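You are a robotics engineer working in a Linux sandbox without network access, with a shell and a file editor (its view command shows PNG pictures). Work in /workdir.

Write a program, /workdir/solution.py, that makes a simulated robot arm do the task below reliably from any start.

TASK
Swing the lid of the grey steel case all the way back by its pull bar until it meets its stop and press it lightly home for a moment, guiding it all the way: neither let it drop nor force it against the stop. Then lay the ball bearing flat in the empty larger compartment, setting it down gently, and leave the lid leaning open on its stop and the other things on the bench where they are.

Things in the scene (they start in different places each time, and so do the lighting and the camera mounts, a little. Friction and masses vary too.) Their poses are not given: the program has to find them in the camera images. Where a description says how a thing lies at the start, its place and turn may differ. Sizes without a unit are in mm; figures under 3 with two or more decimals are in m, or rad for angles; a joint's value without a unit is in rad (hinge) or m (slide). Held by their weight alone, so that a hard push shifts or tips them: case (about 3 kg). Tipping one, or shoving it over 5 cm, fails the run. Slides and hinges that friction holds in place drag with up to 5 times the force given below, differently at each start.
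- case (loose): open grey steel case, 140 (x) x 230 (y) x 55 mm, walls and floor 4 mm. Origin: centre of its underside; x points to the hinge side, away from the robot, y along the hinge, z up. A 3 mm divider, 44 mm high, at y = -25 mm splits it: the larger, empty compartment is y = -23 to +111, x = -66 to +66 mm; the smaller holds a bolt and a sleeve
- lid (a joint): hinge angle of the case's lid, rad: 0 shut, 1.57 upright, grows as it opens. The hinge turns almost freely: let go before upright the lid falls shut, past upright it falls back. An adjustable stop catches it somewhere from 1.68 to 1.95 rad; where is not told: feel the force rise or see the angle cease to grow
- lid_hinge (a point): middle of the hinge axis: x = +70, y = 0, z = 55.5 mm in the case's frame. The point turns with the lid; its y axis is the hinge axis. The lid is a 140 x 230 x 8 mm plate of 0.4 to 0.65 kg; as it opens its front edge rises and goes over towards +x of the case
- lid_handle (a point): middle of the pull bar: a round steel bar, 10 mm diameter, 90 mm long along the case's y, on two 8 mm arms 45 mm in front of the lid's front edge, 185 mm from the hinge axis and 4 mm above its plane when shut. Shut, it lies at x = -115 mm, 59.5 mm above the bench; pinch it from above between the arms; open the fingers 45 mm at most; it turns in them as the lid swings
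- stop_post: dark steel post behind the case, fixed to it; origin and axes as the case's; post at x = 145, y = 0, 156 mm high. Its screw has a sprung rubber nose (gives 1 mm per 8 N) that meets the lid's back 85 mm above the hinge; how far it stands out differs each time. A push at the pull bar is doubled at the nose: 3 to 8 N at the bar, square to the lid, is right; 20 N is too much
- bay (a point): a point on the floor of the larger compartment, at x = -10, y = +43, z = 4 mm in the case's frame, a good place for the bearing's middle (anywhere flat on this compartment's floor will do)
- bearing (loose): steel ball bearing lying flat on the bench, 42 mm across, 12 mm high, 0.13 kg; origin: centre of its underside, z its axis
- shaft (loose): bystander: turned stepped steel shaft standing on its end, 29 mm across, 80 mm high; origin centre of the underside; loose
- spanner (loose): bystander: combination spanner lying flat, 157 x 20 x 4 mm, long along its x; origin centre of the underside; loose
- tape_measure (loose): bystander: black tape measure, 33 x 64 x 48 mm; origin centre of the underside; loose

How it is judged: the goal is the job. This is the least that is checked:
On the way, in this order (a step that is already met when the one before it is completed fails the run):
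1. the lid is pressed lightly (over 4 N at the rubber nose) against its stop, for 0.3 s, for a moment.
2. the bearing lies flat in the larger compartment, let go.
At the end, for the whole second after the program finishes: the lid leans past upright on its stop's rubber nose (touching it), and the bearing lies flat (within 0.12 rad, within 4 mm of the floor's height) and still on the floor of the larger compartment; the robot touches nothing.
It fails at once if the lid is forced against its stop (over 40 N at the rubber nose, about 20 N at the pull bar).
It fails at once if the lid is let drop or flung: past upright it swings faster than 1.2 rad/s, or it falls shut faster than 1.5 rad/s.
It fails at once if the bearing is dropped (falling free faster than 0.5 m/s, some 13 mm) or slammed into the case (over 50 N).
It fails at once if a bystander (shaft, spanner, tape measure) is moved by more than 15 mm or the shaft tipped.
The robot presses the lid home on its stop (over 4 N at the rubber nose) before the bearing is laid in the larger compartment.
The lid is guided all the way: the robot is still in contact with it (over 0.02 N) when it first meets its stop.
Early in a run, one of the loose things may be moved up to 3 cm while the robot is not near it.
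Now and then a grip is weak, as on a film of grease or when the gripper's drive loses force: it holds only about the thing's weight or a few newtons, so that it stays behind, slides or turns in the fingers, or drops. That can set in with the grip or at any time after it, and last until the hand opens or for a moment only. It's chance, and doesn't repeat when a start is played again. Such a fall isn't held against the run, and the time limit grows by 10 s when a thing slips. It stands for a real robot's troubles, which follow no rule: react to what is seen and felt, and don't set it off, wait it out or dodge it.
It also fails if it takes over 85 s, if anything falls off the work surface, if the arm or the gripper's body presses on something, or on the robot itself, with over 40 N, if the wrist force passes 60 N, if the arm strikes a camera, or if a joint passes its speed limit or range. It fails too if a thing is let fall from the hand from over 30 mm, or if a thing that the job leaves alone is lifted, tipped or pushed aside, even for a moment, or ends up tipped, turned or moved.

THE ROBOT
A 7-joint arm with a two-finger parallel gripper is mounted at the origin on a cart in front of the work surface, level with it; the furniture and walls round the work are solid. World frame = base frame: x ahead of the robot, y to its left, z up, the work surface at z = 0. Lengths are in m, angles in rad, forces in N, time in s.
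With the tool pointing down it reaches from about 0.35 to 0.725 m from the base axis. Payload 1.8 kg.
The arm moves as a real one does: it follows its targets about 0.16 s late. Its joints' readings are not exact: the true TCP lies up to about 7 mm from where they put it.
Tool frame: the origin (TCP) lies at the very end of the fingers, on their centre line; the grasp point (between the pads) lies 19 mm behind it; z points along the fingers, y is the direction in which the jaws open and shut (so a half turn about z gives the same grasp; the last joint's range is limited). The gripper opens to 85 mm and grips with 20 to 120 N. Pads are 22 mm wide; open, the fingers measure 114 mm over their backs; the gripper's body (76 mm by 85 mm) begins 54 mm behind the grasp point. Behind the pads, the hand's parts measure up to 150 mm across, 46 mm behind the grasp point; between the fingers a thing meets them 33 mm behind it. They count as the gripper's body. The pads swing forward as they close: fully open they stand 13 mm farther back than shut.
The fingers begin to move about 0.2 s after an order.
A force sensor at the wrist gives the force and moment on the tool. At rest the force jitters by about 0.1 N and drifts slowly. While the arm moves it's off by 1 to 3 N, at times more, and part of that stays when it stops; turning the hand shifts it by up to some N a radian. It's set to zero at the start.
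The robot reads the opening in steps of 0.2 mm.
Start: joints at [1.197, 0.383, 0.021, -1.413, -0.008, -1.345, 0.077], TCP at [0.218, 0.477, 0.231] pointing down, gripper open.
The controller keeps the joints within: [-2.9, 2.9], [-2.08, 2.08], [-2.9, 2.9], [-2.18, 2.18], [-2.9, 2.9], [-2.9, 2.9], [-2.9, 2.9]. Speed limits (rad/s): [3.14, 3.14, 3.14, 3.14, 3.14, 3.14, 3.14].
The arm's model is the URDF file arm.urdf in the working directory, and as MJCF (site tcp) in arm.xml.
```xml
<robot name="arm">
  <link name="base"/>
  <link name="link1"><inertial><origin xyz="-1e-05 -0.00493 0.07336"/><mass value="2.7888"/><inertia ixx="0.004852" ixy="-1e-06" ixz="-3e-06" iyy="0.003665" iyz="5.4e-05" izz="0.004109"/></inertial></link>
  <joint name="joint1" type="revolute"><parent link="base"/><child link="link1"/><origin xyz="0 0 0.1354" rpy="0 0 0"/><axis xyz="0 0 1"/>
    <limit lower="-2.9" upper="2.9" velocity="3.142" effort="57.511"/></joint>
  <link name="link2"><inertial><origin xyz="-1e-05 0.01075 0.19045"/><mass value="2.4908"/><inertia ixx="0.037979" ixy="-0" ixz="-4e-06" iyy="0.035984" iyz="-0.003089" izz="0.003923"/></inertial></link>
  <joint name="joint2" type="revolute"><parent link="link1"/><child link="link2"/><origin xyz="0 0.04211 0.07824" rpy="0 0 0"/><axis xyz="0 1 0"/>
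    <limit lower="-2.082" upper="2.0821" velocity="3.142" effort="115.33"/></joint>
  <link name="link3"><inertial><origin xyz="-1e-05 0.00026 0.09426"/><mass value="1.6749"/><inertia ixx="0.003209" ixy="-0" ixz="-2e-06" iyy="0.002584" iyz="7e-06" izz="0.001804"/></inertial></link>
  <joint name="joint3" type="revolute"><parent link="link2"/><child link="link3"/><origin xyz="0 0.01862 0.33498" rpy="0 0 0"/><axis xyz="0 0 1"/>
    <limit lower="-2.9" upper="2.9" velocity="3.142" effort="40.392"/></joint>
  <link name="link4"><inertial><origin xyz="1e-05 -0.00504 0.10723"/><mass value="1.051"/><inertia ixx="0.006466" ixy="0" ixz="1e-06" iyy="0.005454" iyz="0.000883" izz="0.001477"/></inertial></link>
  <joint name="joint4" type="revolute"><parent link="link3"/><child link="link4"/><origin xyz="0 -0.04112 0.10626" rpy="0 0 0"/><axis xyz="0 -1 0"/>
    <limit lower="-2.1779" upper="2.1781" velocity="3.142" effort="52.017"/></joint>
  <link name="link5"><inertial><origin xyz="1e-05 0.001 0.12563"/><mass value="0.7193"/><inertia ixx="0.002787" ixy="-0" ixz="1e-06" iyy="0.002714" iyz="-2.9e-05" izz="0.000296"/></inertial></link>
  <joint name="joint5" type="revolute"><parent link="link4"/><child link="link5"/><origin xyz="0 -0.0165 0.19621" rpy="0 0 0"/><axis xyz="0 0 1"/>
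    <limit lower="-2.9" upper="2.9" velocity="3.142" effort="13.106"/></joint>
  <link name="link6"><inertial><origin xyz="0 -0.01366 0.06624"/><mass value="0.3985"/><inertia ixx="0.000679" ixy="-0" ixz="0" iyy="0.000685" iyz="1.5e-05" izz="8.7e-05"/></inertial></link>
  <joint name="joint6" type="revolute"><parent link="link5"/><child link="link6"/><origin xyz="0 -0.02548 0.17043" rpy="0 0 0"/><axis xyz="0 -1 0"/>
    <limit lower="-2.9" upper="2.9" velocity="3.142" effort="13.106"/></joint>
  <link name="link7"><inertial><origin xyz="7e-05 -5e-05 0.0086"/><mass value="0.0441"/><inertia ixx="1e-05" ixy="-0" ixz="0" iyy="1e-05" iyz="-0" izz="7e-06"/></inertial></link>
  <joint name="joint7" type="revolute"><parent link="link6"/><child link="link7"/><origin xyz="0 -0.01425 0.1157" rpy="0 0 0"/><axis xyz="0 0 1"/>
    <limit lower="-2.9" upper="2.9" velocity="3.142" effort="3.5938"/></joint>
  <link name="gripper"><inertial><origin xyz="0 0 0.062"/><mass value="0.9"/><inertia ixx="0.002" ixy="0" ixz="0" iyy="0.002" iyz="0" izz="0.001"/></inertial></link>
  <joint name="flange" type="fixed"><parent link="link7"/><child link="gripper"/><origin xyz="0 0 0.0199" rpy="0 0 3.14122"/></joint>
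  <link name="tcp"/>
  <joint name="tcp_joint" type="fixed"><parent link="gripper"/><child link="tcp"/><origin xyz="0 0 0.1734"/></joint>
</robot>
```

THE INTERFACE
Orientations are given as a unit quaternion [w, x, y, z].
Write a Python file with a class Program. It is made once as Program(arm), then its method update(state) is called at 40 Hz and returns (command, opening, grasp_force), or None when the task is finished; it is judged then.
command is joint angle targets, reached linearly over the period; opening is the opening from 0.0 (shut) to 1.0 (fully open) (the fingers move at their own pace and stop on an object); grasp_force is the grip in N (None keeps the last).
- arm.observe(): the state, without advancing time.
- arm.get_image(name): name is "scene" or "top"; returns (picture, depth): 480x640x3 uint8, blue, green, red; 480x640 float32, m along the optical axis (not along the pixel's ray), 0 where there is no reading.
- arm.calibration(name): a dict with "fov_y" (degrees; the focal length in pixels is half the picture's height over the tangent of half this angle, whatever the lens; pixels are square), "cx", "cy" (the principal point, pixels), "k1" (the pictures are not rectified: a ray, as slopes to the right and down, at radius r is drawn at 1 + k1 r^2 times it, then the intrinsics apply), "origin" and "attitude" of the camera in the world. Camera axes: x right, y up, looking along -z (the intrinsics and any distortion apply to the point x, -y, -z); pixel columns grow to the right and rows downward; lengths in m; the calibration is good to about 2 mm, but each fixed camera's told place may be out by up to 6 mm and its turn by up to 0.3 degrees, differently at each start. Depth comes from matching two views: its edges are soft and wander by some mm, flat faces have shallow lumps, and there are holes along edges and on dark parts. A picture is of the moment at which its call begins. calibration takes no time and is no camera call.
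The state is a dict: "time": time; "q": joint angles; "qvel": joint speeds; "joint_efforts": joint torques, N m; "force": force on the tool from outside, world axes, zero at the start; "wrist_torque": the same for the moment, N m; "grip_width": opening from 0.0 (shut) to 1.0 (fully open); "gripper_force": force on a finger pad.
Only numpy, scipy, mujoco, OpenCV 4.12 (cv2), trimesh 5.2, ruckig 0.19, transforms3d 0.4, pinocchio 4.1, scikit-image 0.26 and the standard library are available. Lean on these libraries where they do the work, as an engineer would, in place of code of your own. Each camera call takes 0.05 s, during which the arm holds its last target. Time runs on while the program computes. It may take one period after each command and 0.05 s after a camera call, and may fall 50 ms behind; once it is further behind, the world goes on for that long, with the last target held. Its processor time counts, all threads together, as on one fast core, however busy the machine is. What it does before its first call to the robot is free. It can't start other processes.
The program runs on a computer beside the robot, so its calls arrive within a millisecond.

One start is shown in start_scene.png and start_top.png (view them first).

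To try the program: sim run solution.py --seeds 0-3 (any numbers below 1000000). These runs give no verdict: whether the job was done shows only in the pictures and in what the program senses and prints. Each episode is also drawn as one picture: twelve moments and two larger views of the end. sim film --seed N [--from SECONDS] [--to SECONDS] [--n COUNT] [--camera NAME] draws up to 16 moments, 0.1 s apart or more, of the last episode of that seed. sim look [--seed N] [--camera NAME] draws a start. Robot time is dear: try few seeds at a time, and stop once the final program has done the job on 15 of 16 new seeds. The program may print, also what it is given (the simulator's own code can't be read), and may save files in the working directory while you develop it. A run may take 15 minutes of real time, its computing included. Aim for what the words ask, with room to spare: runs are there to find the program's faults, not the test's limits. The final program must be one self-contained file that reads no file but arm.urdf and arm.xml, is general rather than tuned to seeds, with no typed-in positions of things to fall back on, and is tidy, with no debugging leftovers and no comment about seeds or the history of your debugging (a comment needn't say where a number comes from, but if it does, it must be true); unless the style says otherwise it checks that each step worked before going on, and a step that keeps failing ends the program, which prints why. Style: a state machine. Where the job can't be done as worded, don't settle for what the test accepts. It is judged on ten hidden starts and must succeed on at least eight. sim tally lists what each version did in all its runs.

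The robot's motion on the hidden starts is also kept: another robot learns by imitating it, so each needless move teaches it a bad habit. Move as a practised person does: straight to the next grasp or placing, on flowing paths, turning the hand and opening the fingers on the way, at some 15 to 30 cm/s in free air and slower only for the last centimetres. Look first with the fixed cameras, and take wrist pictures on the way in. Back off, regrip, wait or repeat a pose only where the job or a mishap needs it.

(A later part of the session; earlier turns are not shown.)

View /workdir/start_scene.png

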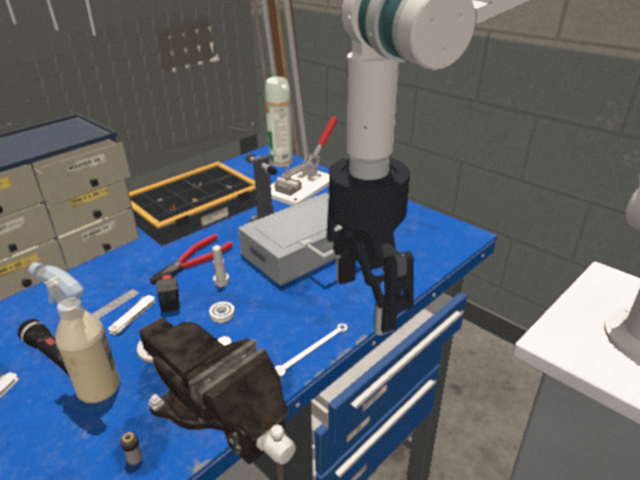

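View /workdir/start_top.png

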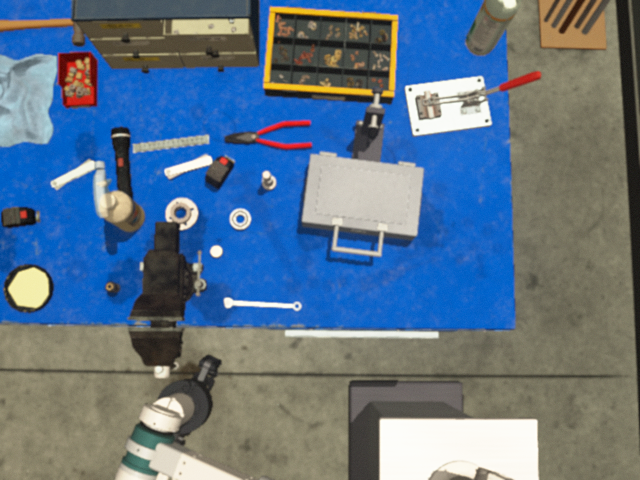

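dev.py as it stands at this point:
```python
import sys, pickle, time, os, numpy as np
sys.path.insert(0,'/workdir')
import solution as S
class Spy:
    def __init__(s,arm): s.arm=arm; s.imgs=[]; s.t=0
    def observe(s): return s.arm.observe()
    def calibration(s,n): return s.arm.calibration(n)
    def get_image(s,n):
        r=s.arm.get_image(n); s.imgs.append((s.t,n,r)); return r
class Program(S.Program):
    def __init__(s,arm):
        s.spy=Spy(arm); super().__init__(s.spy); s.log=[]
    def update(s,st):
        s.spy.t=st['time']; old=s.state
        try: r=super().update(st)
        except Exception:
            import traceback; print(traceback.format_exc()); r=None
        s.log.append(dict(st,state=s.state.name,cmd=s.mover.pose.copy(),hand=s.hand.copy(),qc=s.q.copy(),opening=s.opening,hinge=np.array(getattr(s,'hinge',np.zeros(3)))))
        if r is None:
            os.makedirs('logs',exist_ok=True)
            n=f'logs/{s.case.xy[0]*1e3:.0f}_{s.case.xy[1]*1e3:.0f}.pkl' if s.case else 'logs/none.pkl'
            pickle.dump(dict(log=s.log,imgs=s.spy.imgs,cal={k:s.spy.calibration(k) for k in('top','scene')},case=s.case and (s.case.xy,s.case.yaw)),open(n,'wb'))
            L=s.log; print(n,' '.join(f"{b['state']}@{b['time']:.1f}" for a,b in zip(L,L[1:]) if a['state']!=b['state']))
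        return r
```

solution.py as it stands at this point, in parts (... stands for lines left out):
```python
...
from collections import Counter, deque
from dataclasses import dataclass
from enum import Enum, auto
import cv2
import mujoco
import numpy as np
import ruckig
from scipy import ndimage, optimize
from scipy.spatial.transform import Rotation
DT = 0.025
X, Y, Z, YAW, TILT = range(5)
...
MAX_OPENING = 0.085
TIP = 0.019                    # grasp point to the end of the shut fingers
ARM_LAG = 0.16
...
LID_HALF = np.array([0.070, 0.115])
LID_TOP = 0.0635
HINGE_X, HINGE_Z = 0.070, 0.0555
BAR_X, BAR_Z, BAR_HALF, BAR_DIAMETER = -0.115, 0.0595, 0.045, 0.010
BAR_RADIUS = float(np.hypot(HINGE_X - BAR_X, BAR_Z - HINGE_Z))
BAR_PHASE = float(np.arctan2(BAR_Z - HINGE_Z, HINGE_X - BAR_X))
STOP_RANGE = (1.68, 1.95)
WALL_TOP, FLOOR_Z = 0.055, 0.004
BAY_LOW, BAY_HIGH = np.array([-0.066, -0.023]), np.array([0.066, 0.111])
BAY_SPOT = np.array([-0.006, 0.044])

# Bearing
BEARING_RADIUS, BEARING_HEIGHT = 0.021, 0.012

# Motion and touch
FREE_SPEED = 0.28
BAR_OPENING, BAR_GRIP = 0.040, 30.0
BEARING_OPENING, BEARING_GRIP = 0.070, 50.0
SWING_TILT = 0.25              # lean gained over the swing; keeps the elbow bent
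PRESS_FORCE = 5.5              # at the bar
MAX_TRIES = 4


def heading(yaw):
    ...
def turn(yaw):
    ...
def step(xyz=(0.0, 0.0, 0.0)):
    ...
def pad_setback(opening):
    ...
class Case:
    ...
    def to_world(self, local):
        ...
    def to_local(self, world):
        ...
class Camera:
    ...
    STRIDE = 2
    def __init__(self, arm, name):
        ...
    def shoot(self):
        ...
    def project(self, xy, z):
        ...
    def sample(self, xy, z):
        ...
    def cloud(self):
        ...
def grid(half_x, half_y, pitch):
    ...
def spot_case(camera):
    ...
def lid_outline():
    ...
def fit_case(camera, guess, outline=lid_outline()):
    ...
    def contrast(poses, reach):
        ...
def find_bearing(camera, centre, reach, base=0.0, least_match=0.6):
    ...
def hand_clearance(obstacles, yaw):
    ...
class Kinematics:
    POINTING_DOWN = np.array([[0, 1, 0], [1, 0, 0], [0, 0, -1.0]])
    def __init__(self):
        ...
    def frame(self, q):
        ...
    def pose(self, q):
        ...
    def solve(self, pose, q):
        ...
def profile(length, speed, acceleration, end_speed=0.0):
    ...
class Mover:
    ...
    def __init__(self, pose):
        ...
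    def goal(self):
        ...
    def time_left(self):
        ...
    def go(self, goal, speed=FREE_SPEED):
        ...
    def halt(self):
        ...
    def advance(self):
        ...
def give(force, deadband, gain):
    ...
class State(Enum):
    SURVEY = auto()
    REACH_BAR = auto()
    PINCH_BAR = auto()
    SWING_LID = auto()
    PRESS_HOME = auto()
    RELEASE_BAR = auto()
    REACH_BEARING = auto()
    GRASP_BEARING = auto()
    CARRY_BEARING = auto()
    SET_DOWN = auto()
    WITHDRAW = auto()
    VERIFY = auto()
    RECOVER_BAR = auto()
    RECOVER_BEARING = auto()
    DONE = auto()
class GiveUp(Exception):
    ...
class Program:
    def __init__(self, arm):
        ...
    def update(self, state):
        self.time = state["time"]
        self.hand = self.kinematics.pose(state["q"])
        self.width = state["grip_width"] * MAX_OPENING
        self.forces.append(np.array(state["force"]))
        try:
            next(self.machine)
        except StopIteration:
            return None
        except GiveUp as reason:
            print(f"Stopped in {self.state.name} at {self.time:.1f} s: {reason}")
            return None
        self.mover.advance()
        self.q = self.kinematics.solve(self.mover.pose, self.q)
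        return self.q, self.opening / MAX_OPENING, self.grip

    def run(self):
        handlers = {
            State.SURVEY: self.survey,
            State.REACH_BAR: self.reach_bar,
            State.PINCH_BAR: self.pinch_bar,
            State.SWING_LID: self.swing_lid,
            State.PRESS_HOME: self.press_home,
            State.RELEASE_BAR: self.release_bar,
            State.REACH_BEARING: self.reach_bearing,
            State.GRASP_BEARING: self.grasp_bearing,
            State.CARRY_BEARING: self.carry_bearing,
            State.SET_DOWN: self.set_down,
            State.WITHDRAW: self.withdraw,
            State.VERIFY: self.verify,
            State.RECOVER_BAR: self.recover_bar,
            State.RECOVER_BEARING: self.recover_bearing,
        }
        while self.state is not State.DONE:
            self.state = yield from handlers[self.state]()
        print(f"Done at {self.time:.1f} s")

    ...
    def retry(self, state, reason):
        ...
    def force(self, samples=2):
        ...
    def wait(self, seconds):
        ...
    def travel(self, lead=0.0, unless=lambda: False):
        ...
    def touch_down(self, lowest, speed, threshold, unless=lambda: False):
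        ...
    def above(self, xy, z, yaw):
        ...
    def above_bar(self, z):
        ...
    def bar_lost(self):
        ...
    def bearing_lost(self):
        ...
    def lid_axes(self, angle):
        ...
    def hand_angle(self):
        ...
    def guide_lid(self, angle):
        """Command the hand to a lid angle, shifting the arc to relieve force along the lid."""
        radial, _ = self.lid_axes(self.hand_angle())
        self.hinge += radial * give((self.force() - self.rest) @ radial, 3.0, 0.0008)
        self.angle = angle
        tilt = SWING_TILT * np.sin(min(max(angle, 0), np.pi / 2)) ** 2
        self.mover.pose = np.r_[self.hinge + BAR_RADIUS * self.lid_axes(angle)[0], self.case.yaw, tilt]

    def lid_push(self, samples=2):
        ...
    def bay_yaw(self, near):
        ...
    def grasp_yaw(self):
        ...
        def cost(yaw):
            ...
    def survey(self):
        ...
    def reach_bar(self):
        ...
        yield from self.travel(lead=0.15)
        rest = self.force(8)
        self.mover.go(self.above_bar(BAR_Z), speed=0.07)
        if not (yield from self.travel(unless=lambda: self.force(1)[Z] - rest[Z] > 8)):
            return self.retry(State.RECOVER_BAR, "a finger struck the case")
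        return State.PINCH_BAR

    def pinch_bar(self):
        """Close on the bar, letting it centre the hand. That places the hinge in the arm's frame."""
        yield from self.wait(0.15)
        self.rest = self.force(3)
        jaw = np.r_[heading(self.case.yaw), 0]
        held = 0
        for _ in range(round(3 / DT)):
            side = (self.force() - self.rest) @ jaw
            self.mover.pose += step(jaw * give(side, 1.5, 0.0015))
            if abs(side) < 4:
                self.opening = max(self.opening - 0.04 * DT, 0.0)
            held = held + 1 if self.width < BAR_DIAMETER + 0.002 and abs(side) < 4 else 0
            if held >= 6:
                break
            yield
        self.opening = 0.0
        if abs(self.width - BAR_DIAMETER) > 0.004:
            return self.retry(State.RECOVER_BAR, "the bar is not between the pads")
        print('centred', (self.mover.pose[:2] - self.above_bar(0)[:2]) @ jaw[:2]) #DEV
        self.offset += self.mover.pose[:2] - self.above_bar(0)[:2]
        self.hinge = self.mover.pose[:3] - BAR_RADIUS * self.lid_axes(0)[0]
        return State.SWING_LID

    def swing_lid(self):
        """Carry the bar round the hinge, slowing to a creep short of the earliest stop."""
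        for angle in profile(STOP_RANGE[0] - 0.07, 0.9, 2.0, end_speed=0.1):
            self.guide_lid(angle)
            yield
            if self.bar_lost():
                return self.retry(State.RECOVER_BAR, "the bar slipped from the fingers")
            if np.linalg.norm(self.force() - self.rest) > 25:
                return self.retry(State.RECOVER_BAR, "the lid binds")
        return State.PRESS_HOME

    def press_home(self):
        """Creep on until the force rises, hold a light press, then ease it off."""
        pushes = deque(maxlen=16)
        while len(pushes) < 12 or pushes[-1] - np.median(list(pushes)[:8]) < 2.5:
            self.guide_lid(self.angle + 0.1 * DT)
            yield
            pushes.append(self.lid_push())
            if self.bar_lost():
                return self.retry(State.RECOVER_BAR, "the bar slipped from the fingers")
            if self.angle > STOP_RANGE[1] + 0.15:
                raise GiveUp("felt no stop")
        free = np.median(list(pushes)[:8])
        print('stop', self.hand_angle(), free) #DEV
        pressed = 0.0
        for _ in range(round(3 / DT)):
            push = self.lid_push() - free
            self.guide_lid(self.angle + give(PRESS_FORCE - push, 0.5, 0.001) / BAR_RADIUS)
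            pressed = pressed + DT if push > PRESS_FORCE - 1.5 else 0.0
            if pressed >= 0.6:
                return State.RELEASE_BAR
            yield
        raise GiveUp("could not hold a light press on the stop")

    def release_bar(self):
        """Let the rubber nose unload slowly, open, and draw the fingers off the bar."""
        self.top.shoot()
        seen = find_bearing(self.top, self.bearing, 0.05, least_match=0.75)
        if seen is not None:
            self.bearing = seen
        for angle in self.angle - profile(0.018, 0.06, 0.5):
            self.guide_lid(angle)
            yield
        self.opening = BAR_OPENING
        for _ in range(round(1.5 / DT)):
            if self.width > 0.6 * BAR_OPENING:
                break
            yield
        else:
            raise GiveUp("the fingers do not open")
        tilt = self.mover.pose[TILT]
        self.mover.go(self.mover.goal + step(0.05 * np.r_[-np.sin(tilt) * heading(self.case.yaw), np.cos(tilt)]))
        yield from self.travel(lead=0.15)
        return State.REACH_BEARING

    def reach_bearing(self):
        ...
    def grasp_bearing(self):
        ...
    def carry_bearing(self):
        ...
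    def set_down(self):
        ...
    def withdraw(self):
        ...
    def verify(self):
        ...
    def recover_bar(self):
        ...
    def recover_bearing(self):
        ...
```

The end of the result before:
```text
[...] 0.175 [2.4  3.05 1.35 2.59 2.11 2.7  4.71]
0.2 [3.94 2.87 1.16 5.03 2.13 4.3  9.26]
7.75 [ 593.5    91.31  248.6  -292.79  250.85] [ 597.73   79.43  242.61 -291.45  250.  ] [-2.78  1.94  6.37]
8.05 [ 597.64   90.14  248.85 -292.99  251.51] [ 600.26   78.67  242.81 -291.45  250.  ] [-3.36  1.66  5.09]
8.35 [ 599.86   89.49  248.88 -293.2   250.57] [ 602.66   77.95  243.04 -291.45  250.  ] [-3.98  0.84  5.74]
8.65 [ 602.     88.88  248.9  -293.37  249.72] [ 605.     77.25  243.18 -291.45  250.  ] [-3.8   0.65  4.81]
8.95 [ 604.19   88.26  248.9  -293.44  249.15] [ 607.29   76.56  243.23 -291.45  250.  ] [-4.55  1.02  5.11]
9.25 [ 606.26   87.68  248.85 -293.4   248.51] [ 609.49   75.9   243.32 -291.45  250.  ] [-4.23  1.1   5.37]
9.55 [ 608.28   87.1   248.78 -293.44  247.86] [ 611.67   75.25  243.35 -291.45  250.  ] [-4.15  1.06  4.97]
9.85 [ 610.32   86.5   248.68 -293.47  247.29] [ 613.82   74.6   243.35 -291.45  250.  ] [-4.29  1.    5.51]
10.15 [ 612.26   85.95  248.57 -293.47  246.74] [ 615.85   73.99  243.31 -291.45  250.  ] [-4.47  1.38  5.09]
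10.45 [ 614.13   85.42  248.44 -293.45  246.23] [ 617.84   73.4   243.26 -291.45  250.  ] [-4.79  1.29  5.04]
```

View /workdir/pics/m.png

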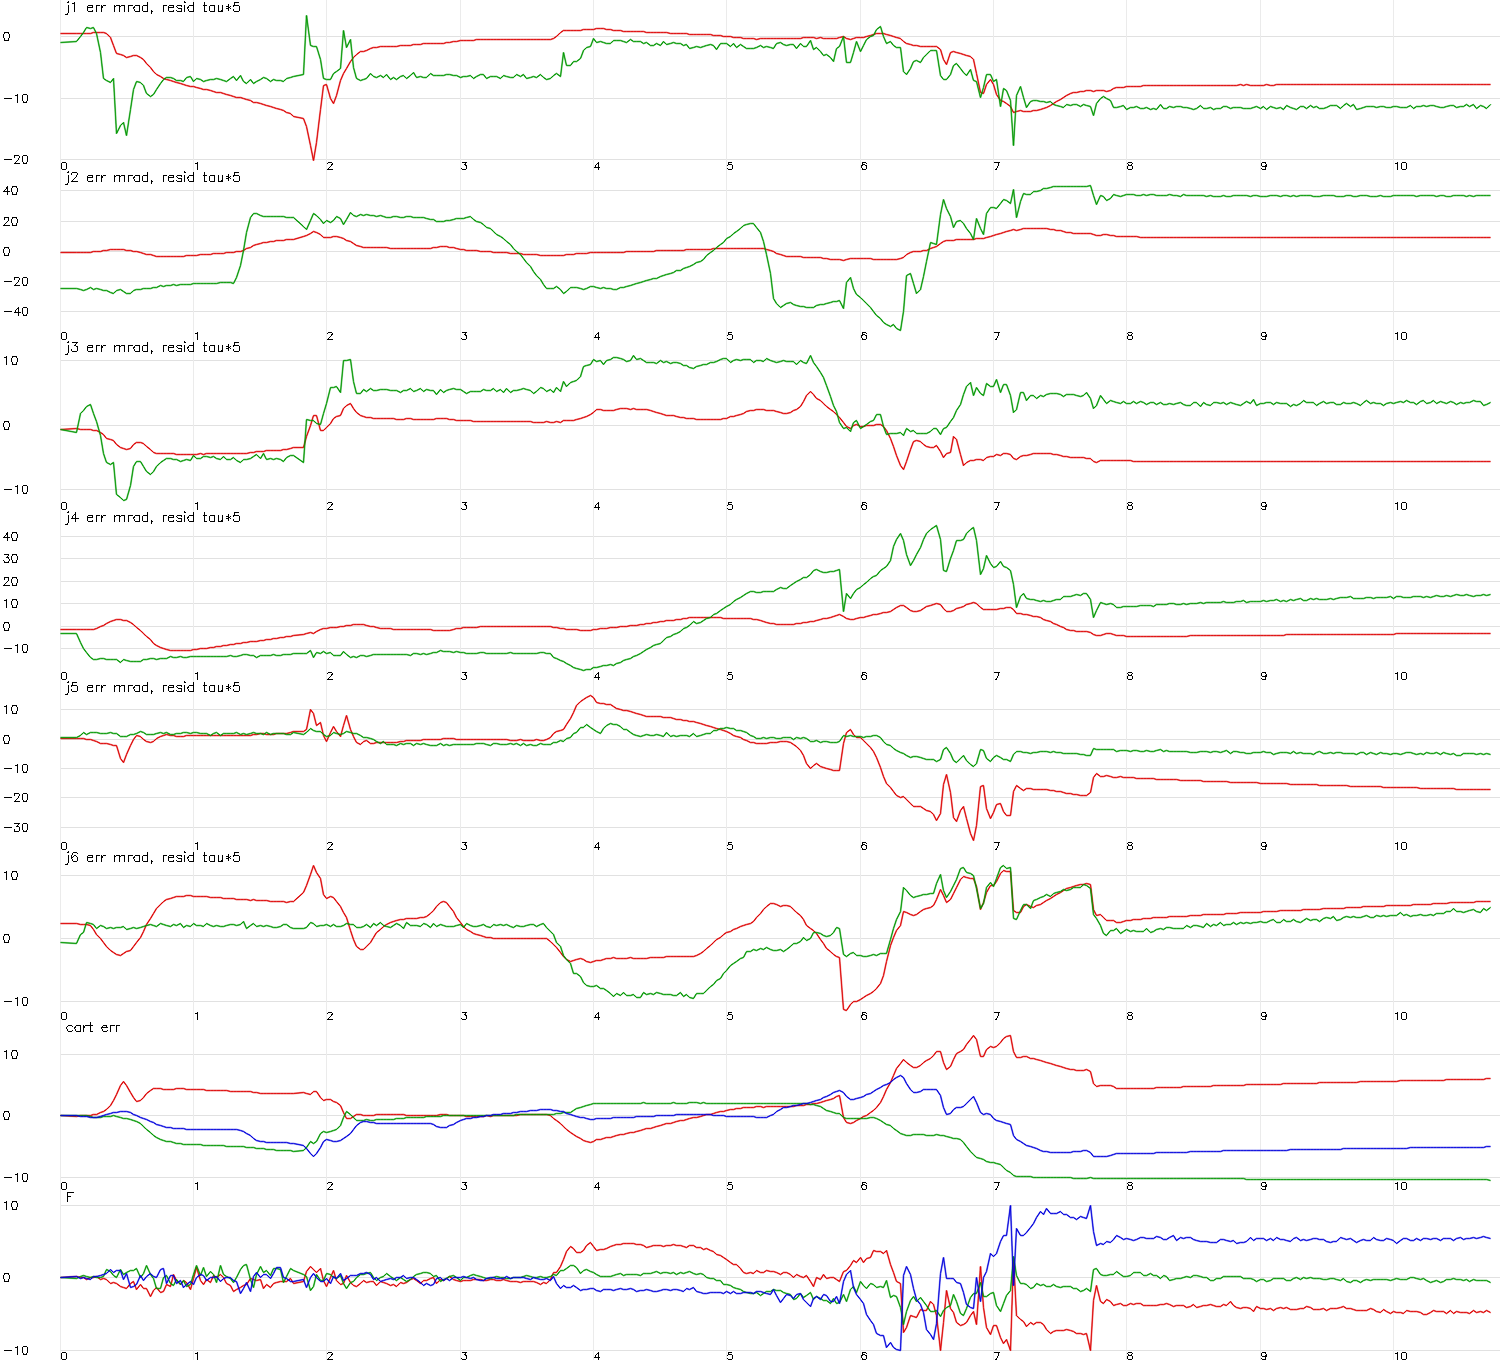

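```bash
cd /workdir; cat > ed.py <<'E'
import re
def method(s,name,new):
    m=re.search(r'    def '+name+r'\(.*?(?=\n    def |\n    # [A-Z]\w+\n|\Z)',s,re.S); assert m,name
    return s[:m.start()]+new.strip('\n')+'\n'+s[m.end():]
def rep(s,a,b):
    assert s.count(a)==1,(s.count(a),a); return s.replace(a,b)
E
python - <<'E'
from ed import *
s=open('solution.py').read()
s=rep(s,"0.040, 30.0","0.040, 20.0")
s=rep(s,"        self.forces.append(","        self.pad_force = state[\"gripper_force\"]\n        self.forces.append(")
s=method(s,'pinch_bar','''
    def pinch_bar(self):
        """Close on the bar, letting it centre the hand. That places the hinge in the arm's frame."""
        self.rest = self.force(3)
        for _ in range(round(1.5 / DT)):
            self.opening = max(self.opening - 0.07 * DT, BAR_DIAMETER - 0.0015)
            if self.pad_force > 0.6 * BAR_GRIP and self.width < BAR_DIAMETER + 0.002:
                break
            yield
        else:
            return self.retry(State.RECOVER_BAR, "the bar is not between the pads")
        self.pinch = self.width - 0.0002
        jaw = heading(self.case.yaw)
        centring = jaw * ((self.hand - self.mover.pose)[:2] @ jaw)
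        print('centred', centring @ jaw, self.width) #DEV
        self.offset += centring
        self.hinge = self.mover.pose[:3] + np.r_[centring, 0] - BAR_RADIUS * self.lid_axes(0)[0]
        return State.SWING_LID
''')
s=rep(s,"        self.angle = angle\n","        self.angle = angle\n        self.opening = self.pinch\n")
s=method(s,'press_home','''
    def press_home(self):
        """Creep on until the force rises, hold a light press, then ease it off."""
        pushes = deque(maxlen=32)
        while len(pushes) < 16 or np.mean(list(pushes)[-3:]) - np.median(list(pushes)[:12]) < 3.5:
            self.guide_lid(self.angle + 0.12 * DT)
            yield
            pushes.append(self.lid_push())
            if self.bar_lost():
                return self.retry(State.RECOVER_BAR, "the bar slipped from the fingers")
            if self.angle > STOP_RANGE[1] + 0.15:
                raise GiveUp("felt no stop")
        free = self.free = np.median(list(pushes)[:12])
        print('stop', self.hand_angle(), free) #DEV
        pressed = 0.0
        for _ in range(round(3 / DT)):
            push = self.lid_push() - free
            self.guide_lid(self.angle + give(PRESS_FORCE - push, 0.5, 0.002) / BAR_RADIUS)
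            pressed = pressed + DT if push > PRESS_FORCE - 1.5 else 0.0
            if pressed >= 0.6:
                return State.RELEASE_BAR
            yield
        raise GiveUp("could not hold a light press on the stop")
''')
s=rep(s,"profile(0.018, 0.06, 0.5)","profile(self.angle - self.hand_angle() + 0.012, 0.15, 1.0)")
s=rep(s,"end_speed=0.1)","end_speed=0.12)")
open('solution.py','w').write(s)
E
sim run dev.py --seeds 0; python plot.py logs/514_106.pkl
```

View /workdir/pics/m.png

```text
seed 0: ran (21.97 s)
  peaks (forces smoothed over 0.04 s; joint_speed as a share of its limit): {'wrist_N': 16.48, 'joint_speed': 0.24}
  printed:
    ring top 0.92
    ring scene 0.8
    Case(xy=array([0.51425406, 0.10629146]), yaw=np.float64(-0.29145028114535154)) [0.53831155 0.30899594] [-5.75230929e-03 -9.33780450e-05]
    Case(xy=array([0.51469298, 0.1062187 ]), yaw=np.float64(-0.29217585375721966))
    centred 0.004383246364864814 0.009266393442622952
    stop 1.9555872589382086 1.2913836373978813
    ring top 0.93
    yaw 29.999999999999996 0.03401050370348813
    bench 0.0043869715991893075
    floor -0.0014459894822490653
    ring top 0.79
    [0.52168482 0.15131154] [0.52115013 0.15015995]
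    Done at 20.7 s
    logs/514_106.pkl REACH_BAR@0.1 PINCH_BAR@2.9 SWING_LID@3.5 PRESS_HOME@5.9 RELEASE_BAR@9.6 REACH_BEARING@11.1 GRASP_BEARING@14.4 CARRY_BEARING@14.9 SET_DOWN@17.2 WITHDRAW@18.4 VERIFY@20.6 DONE@20.7
seed 0 drawn, picture: /workdir/pics/film_9_0.png
1 run
```

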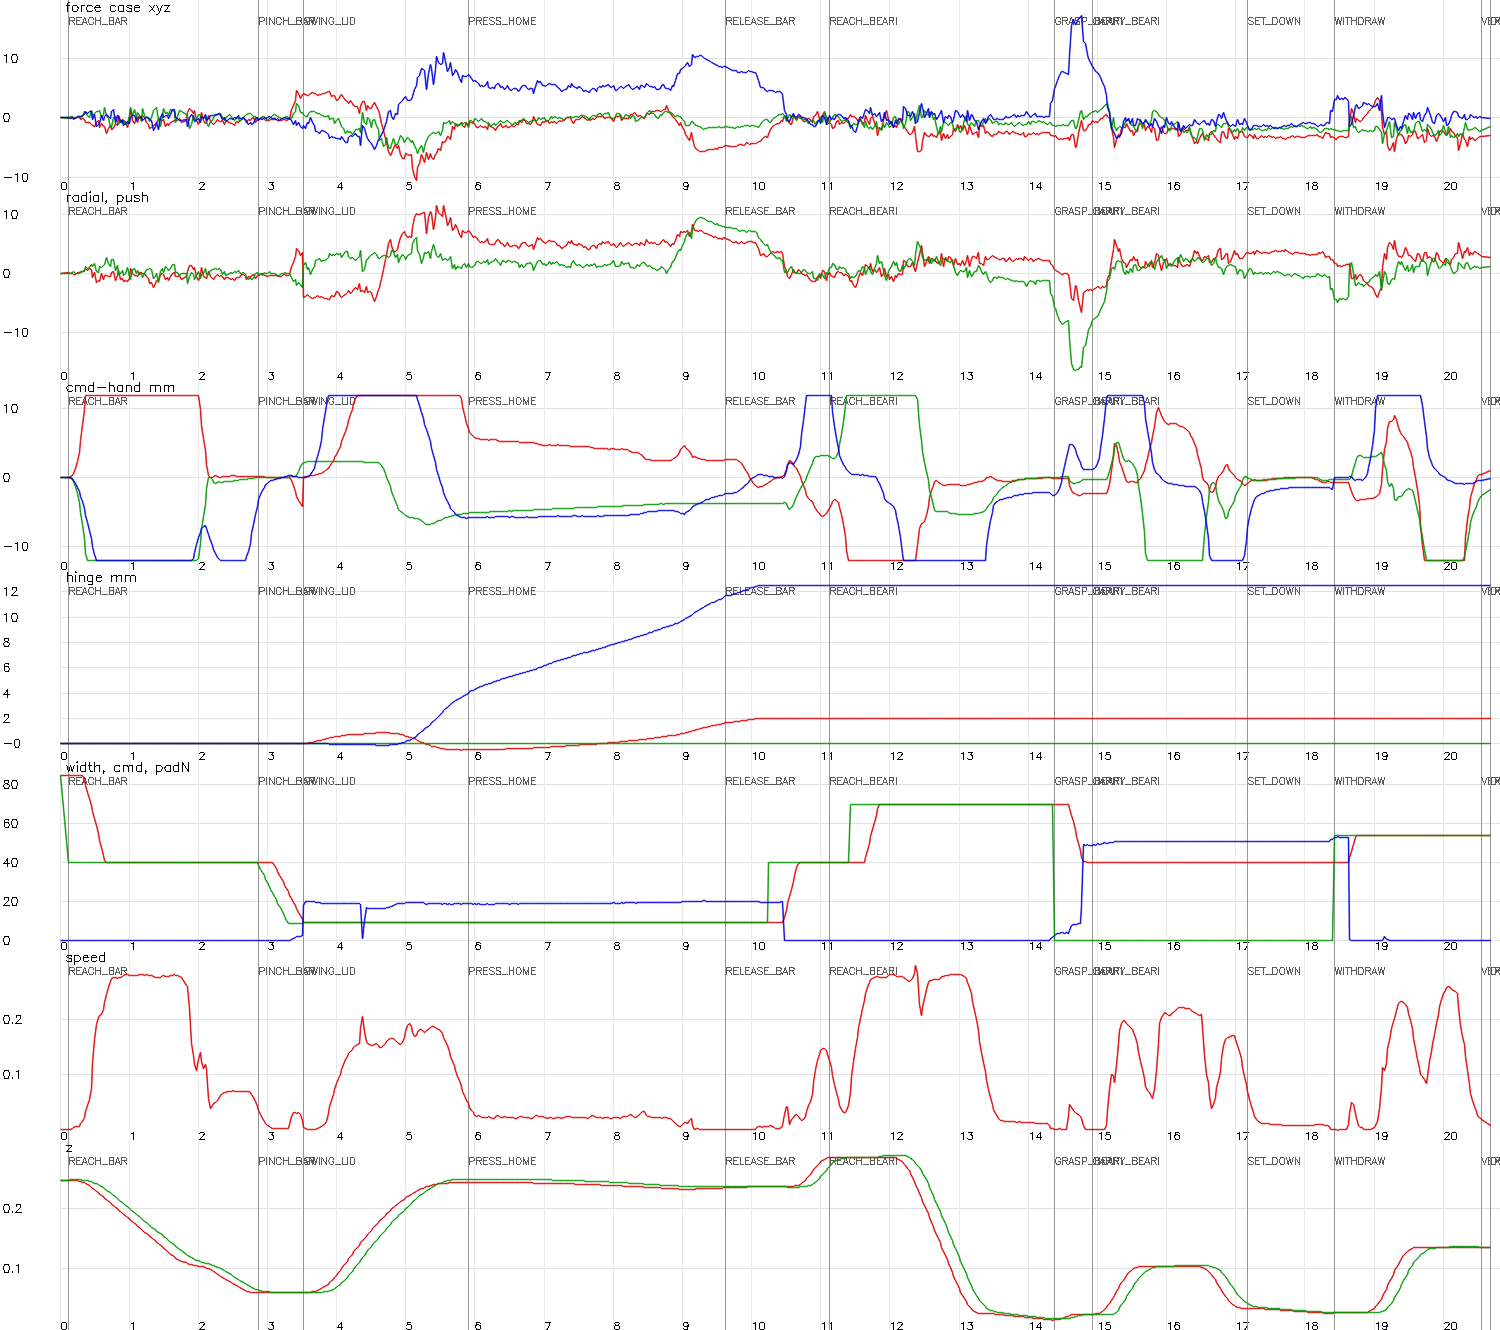

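```bash
cd /workdir; python - <<'E'
import pickle,numpy as np
np.set_printoptions(precision=1,suppress=True,linewidth=200)
d=pickle.load(open('logs/514_106.pkl','rb'));L=d['log']
yaw=d['case'][1]; c,s=np.cos(yaw),np.sin(yaw); R=np.array([[c,-s,0],[s,c,0],[0,0,1]])
h0=[l['hinge'] for l in L if l['hinge'][0]>0][0]
for l in L[::6]:
    if 3.4<l['time']<10.7:
        a=(l['hand'][:3]-h0)@R; print(f"{l['time']:.2f} ang {np.arctan2(a[2],-a[0])-.0216:.3f} dr {np.hypot(a[0],a[2])*1e3-185:.1f} y {a[1]*1e3:.1f}",l['force']@R,(l['wrist_torque']@R).round(2).tolist())
E
sim film --seed 0 --from 3.5 --to 9.5 --n 2 --camera scene; sim film --seed 0 --n 1 --camera side; python -c "
import cv2,glob
for f in glob.glob('pics/part*'): print(f,cv2.imread(f).shape)"
```

```text
3.45 ang -0.000 dr 1.1 y -0.9 [ 4.1  2.1 -0.9] [0.37, -0.7, -0.0]
3.60 ang -0.000 dr 0.2 y -2.3 [ 3.7  0.6 -1. ] [0.11, -0.79, -0.03]
3.75 ang 0.001 dr 0.2 y -2.3 [ 4.   0.8 -2.6] [0.12, -0.76, -0.03]
3.90 ang 0.013 dr 0.2 y -2.3 [ 4.3 -0.4 -3.5] [-0.0, -0.76, -0.04]
4.05 ang 0.072 dr 0.3 y -2.3 [ 3.7 -0.9 -3.7] [-0.16, -0.49, -0.01]
4.20 ang 0.174 dr 0.4 y -2.3 [ 2.9 -2.3 -3.1] [-0.3, -0.21, -0.03]
4.35 ang 0.297 dr 0.8 y -2.4 [ 1.8 -2.5 -4.6] [-0.32, -0.15, -0.01]
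4.50 ang 0.436 dr -0.7 y -2.2 [ 1.5 -1.6 -4.3] [-0.34, -0.23, -0.02]
4.65 ang 0.559 dr 1.0 y -1.8 [-0.9 -3.5 -2.8] [-0.65, 0.38, -0.04]
4.80 ang 0.685 dr 2.0 y 2.1 [-6.  -4.6  0.1] [-0.78, 1.09, -0.22]
4.95 ang 0.812 dr 2.4 y 5.1 [-6.9 -3.3  2.9] [-0.77, 1.36, -0.28]
5.10 ang 0.956 dr 3.8 y 5.9 [-8.6 -3.8  3.5] [-0.82, 1.33, -0.35]
5.25 ang 1.095 dr 5.1 y 6.5 [-7.  -5.9  8. ] [-0.86, 1.3, -0.35]
5.40 ang 1.237 dr 6.1 y 6.6 [-7.  -2.6  5.6] [-0.57, 0.89, -0.35]
5.55 ang 1.378 dr 7.6 y 6.0 [-4.2 -0.8 11. ] [-0.19, 0.54, -0.27]
5.70 ang 1.488 dr 8.8 y 5.5 [-2.  -1.   7.6] [-0.15, 0.28, -0.26]
5.85 ang 1.557 dr 9.4 y 5.2 [-1.6 -0.9  7. ] [-0.08, 0.2, -0.24]
6.00 ang 1.589 dr 9.8 y 5.1 [-1.  -0.1  6.3] [-0.14, 0.24, -0.26]
6.15 ang 1.608 dr 10.0 y 5.0 [-1.5 -0.7  5.4] [-0.15, 0.26, -0.26]
6.30 ang 1.625 dr 10.1 y 5.0 [-2.1 -1.4  5.5] [-0.15, 0.23, -0.24]
6.45 ang 1.643 dr 10.3 y 4.9 [-1.3 -0.4  5. ] [-0.12, 0.2, -0.24]
6.60 ang 1.660 dr 10.5 y 4.8 [-1.2 -0.9  4.9] [-0.13, 0.19, -0.25]
6.75 ang 1.678 dr 10.6 y 4.8 [-0.9 -0.5  5.1] [-0.1, 0.17, -0.24]
6.90 ang 1.696 dr 10.7 y 4.7 [-1.1 -0.4  6.3] [-0.07, 0.12, -0.23]
7.05 ang 1.714 dr 10.9 y 4.6 [-0.6 -0.6  5.6] [-0.06, 0.1, -0.24]
7.20 ang 1.731 dr 11.0 y 4.6 [-0.8 -0.1  5. ] [-0.04, 0.07, -0.24]
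7.35 ang 1.748 dr 11.1 y 4.5 [0.  0.  5.4] [-0.03, 0.06, -0.24]
7.50 ang 1.766 dr 11.3 y 4.4 [-0.2 -0.   5.2] [-0.03, 0.06, -0.23]
7.65 ang 1.783 dr 11.4 y 4.4 [-0.2 -0.4  4.2] [-0.04, 0.07, -0.23]
7.80 ang 1.802 dr 11.5 y 4.3 [0.3 0.8 5.2] [0.03, -0.04, -0.22]
7.95 ang 1.819 dr 11.7 y 4.2 [-0.   0.3  5.2] [0.01, -0.01, -0.22]
8.10 ang 1.836 dr 11.8 y 4.1 [0.3 0.5 5.3] [0.02, -0.01, -0.22]
8.25 ang 1.854 dr 11.9 y 4.1 [ 0.6 -0.2  5. ] [0.02, -0.06, -0.21]
8.40 ang 1.874 dr 12.0 y 4.0 [0.3 0.1 5.5] [0.03, -0.06, -0.22]
8.55 ang 1.895 dr 12.1 y 3.9 [1.  0.7 5.3] [0.12, -0.17, -0.2]
8.70 ang 1.912 dr 12.3 y 3.9 [1.  0.4 5.5] [0.1, -0.16, -0.19]
8.85 ang 1.929 dr 12.4 y 3.8 [0.1 0.8 5.3] [0.09, -0.09, -0.21]
9.00 ang 1.937 dr 12.4 y 3.8 [-1.7 -0.2  8.2] [0.01, 0.14, -0.23]
9.15 ang 1.948 dr 12.4 y 3.8 [-3.5 -0.7 10.6] [-0.09, 0.43, -0.26]
9.30 ang 1.949 dr 12.5 y 3.8 [-5.7 -1.9 10.1] [-0.3, 0.77, -0.33]
9.45 ang 1.948 dr 12.5 y 3.8 [-5.3 -1.6  9. ] [-0.27, 0.71, -0.3]
9.60 ang 1.947 dr 12.5 y 3.8 [-4.8 -1.6  8.7] [-0.23, 0.67, -0.3]
9.80 ang 1.947 dr 12.5 y 3.8 [-4.7 -1.5  7.6] [-0.24, 0.64, -0.29]
9.95 ang 1.946 dr 12.5 y 3.8 [-4.4 -1.4  7.9] [-0.2, 0.62, -0.28]
10.10 ang 1.945 dr 12.5 y 3.8 [-3.9 -1.6  6.3] [-0.25, 0.62, -0.29]
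10.25 ang 1.940 dr 12.5 y 3.8 [-2.9 -0.6  4.5] [-0.08, 0.39, -0.24]
10.40 ang 1.936 dr 12.4 y 3.8 [-1.1  0.6  4.3] [0.12, 0.13, -0.22]
10.55 ang 1.928 dr 9.5 y 4.6 [-1.1  0.5 -0.6] [0.02, 0.26, 0.02]
picture: /workdir/pics/part_1_0.png
pics/part_0_0.png (675, 1200, 3)
pics/part_1_0.png (450, 1200, 3)
refused: cameras: scene, top
```

```bash
cd /workdir; sim film --seed 0 --from 18.3 --to 18.9 --n 2 --camera scene;  sim film --seed 0 --from 18.3 --to 18.9 --n 2 --camera top; python - <<'E'
import pickle,numpy as np,cv2
np.set_printoptions(precision=1,suppress=True,linewidth=200)
d=pickle.load(open('logs/514_106.pkl','rb'));L=d['log']
yaw=d['case'][1]; c,s=np.cos(yaw),np.sin(yaw); R=np.array([[c,-s,0],[s,c,0],[0,0,1]])
for l in L[::2]:
    if 18.2<l['time']<19.3: print(f"{l['time']:.2f} w{l['grip_width']*85:.1f} p{l['gripper_force']:.1f}",(l['hand'][:3]-np.r_[d['case'][0],0])@R*1e3,l['hand'][3]-yaw,l['force']@R,(l['wrist_torque']@R).round(2).tolist())
a=cv2.imread('pics/part_2_0.png')[100:330,850:1100]; b=cv2.imread('pics/part_3_0.png')[100:330,850:1100]
e=[d['imgs'][-2][2][0][110:340,290:540],d['imgs'][-1][2][0][90:320,190:440]]
cv2.imwrite('pics/m.png',cv2.resize(np.vstack([np.hstack([a,b]),np.hstack(e)]),None,fx=3,fy=3,interpolation=cv2.INTER_CUBIC))
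E
```

View /workdir/pics/m.png

```text
picture: /workdir/pics/part_2_0.png
picture: /workdir/pics/part_3_0.png
18.25 w39.9 p50.5 [-6.4 42.6 26.3] 0.7853318324290939 [-3.5 -2.3 -1.3] [-0.08, 0.11, -0.0]
18.30 w39.9 p50.5 [-6.4 42.7 25.8] 0.7855079669551488 [-2.4 -1.8 -1. ] [-0.05, 0.08, 0.0]
18.35 w39.9 p50.5 [-6.4 42.6 25.5] 0.7857836065359446 [-2.7 -1.9 -0.9] [-0.06, 0.06, 0.0]
18.40 w39.9 p51.7 [-6.4 42.6 25.4] 0.7856830328263156 [-3.2 -2.   1.1] [-0.03, 0.11, 0.03]
18.45 w39.9 p52.7 [-6.4 42.6 25.4] 0.7861732580413874 [-3.6 -2.2  3.1] [-0.02, 0.12, 0.0]
18.50 w39.9 p52.7 [-6.4 42.6 25.4] 0.786849989314111 [-3.2 -2.3  3.1] [-0.02, 0.07, -0.0]
18.55 w39.9 p52.7 [-6.4 42.6 25.4] 0.7869069519155296 [-3.1 -2.1  3.1] [-0.07, 0.06, -0.0]
18.60 w39.9 p52.7 [-6.4 42.6 25.4] 0.7864526010218025 [-3.4 -2.1  3.2] [-0.05, 0.07, 0.0]
18.65 w42.4 p0.0 [-6.  42.6 25.2] 0.7879316330817434 [-1.  -0.3 -1.5] [0.07, -0.23, 0.05]
18.70 w49.4 p0.0 [-4.3 40.9 25.6] 0.7941390515390786 [ 0.7 -1.6  0.4] [-0.03, -0.17, 0.04]
18.75 w53.7 p0.0 [-3.7 39.5 25.7] 0.7916735534545628 [-0.2 -2.1  2.3] [-0.09, -0.15, 0.04]
18.80 w53.9 p0.0 [-3.8 39.1 25.7] 0.7927626493524902 [-0.7 -2.4  1.8] [-0.25, -0.16, 0.14]
18.85 w54.1 p0.0 [-3.9 39.3 25.8] 0.7912799467049163 [ 0.1 -2.2  2.5] [-0.2, -0.24, 0.13]
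18.90 w54.1 p0.0 [-4.  39.3 25.8] 0.7906804009109287 [ 0.8 -2.4  2.3] [-0.23, -0.31, 0.15]
18.95 w53.9 p0.0 [-4.1 39.3 25.8] 0.7902253885316597 [ 1.4 -2.1  2.1] [-0.2, -0.41, 0.17]
19.00 w53.9 p0.0 [-4.1 39.2 25.8] 0.7891456898983407 [ 2.4 -2.2  1.9] [-0.11, -0.56, 0.18]
19.05 w53.9 p0.0 [-4.4 39.  26. ] 0.7890910485237008 [ 3.3 -1.6  2.4] [-0.07, -0.66, 0.18]
19.10 w54.1 p0.0 [-6.  38.6 27. ] 0.7872592236490806 [ 0.8 -2.6  3.7] [-0.25, -0.27, 0.15]
19.15 w54.1 p1.6 [-11.1  40.3  28.8] 0.7739100879124943 [-2.8 -2.9 -1.7] [-0.08, -0.22, 0.13]
19.20 w54.1 p0.0 [-14.2  42.9  33.3] 0.7728514745807623 [-4.7 -1.6 -0. ] [-0.03, 0.17, 0.0]
19.25 w54.1 p0.0 [-15.3  43.2  41.3] 0.7791104199620764 [-4.9 -3.3 -0.4] [-0.12, 0.09, -0.01]
```

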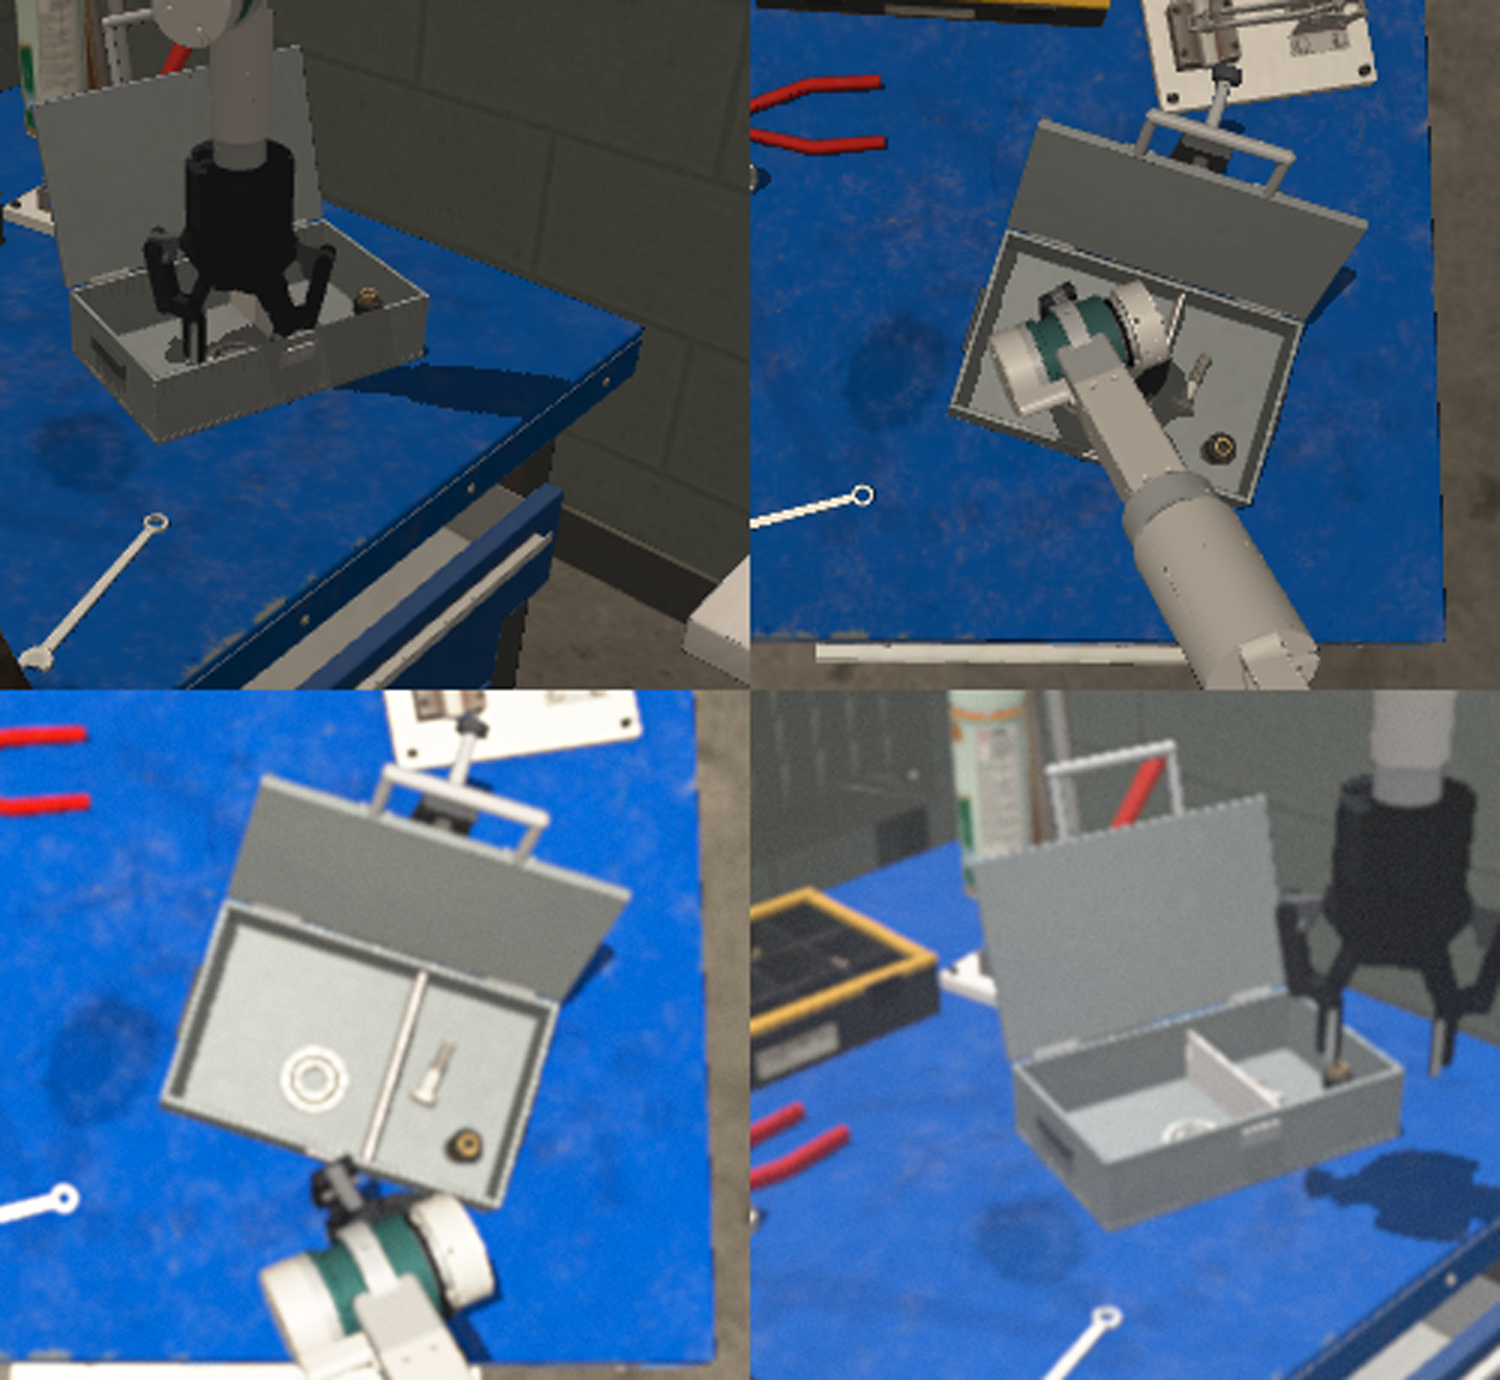

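```bash
cd /workdir; cat > ba.py <<'E'
import pickle,numpy as np,cv2,sys
import solution as S
rows=[]
for f in sys.argv[1:]:
    d=pickle.load(open(f,'rb'))
    class A:
        def calibration(s,n): return d['cal'][n]
    c=S.Camera(A(),'top'); case=S.Case(*d['case']); out=[]
    for t,n,(img,dep) in d['imgs']:
        if n!='top': continue
        fr=case.to_world(S.grid(.16,.16,.001))[::-1,::-1]
        o=cv2.remap(img,c.project(fr,.055),None,cv2.INTER_CUBIC); cv2.rectangle(o,(45,90),(275,230),(0,0,255),1); cv2.putText(o,f'{t:.1f}',(3,15),0,.5,(0,255,255)); out.append(o)
    out=out[:1]+out[-3:]; out+= [out[0]*0]*(4-len(out)); rows.append(np.hstack(out))
cv2.imwrite('pics/m.png',np.vstack(rows))
E
python ba.py logs/514_106.pkl
```

View /workdir/pics/m.png

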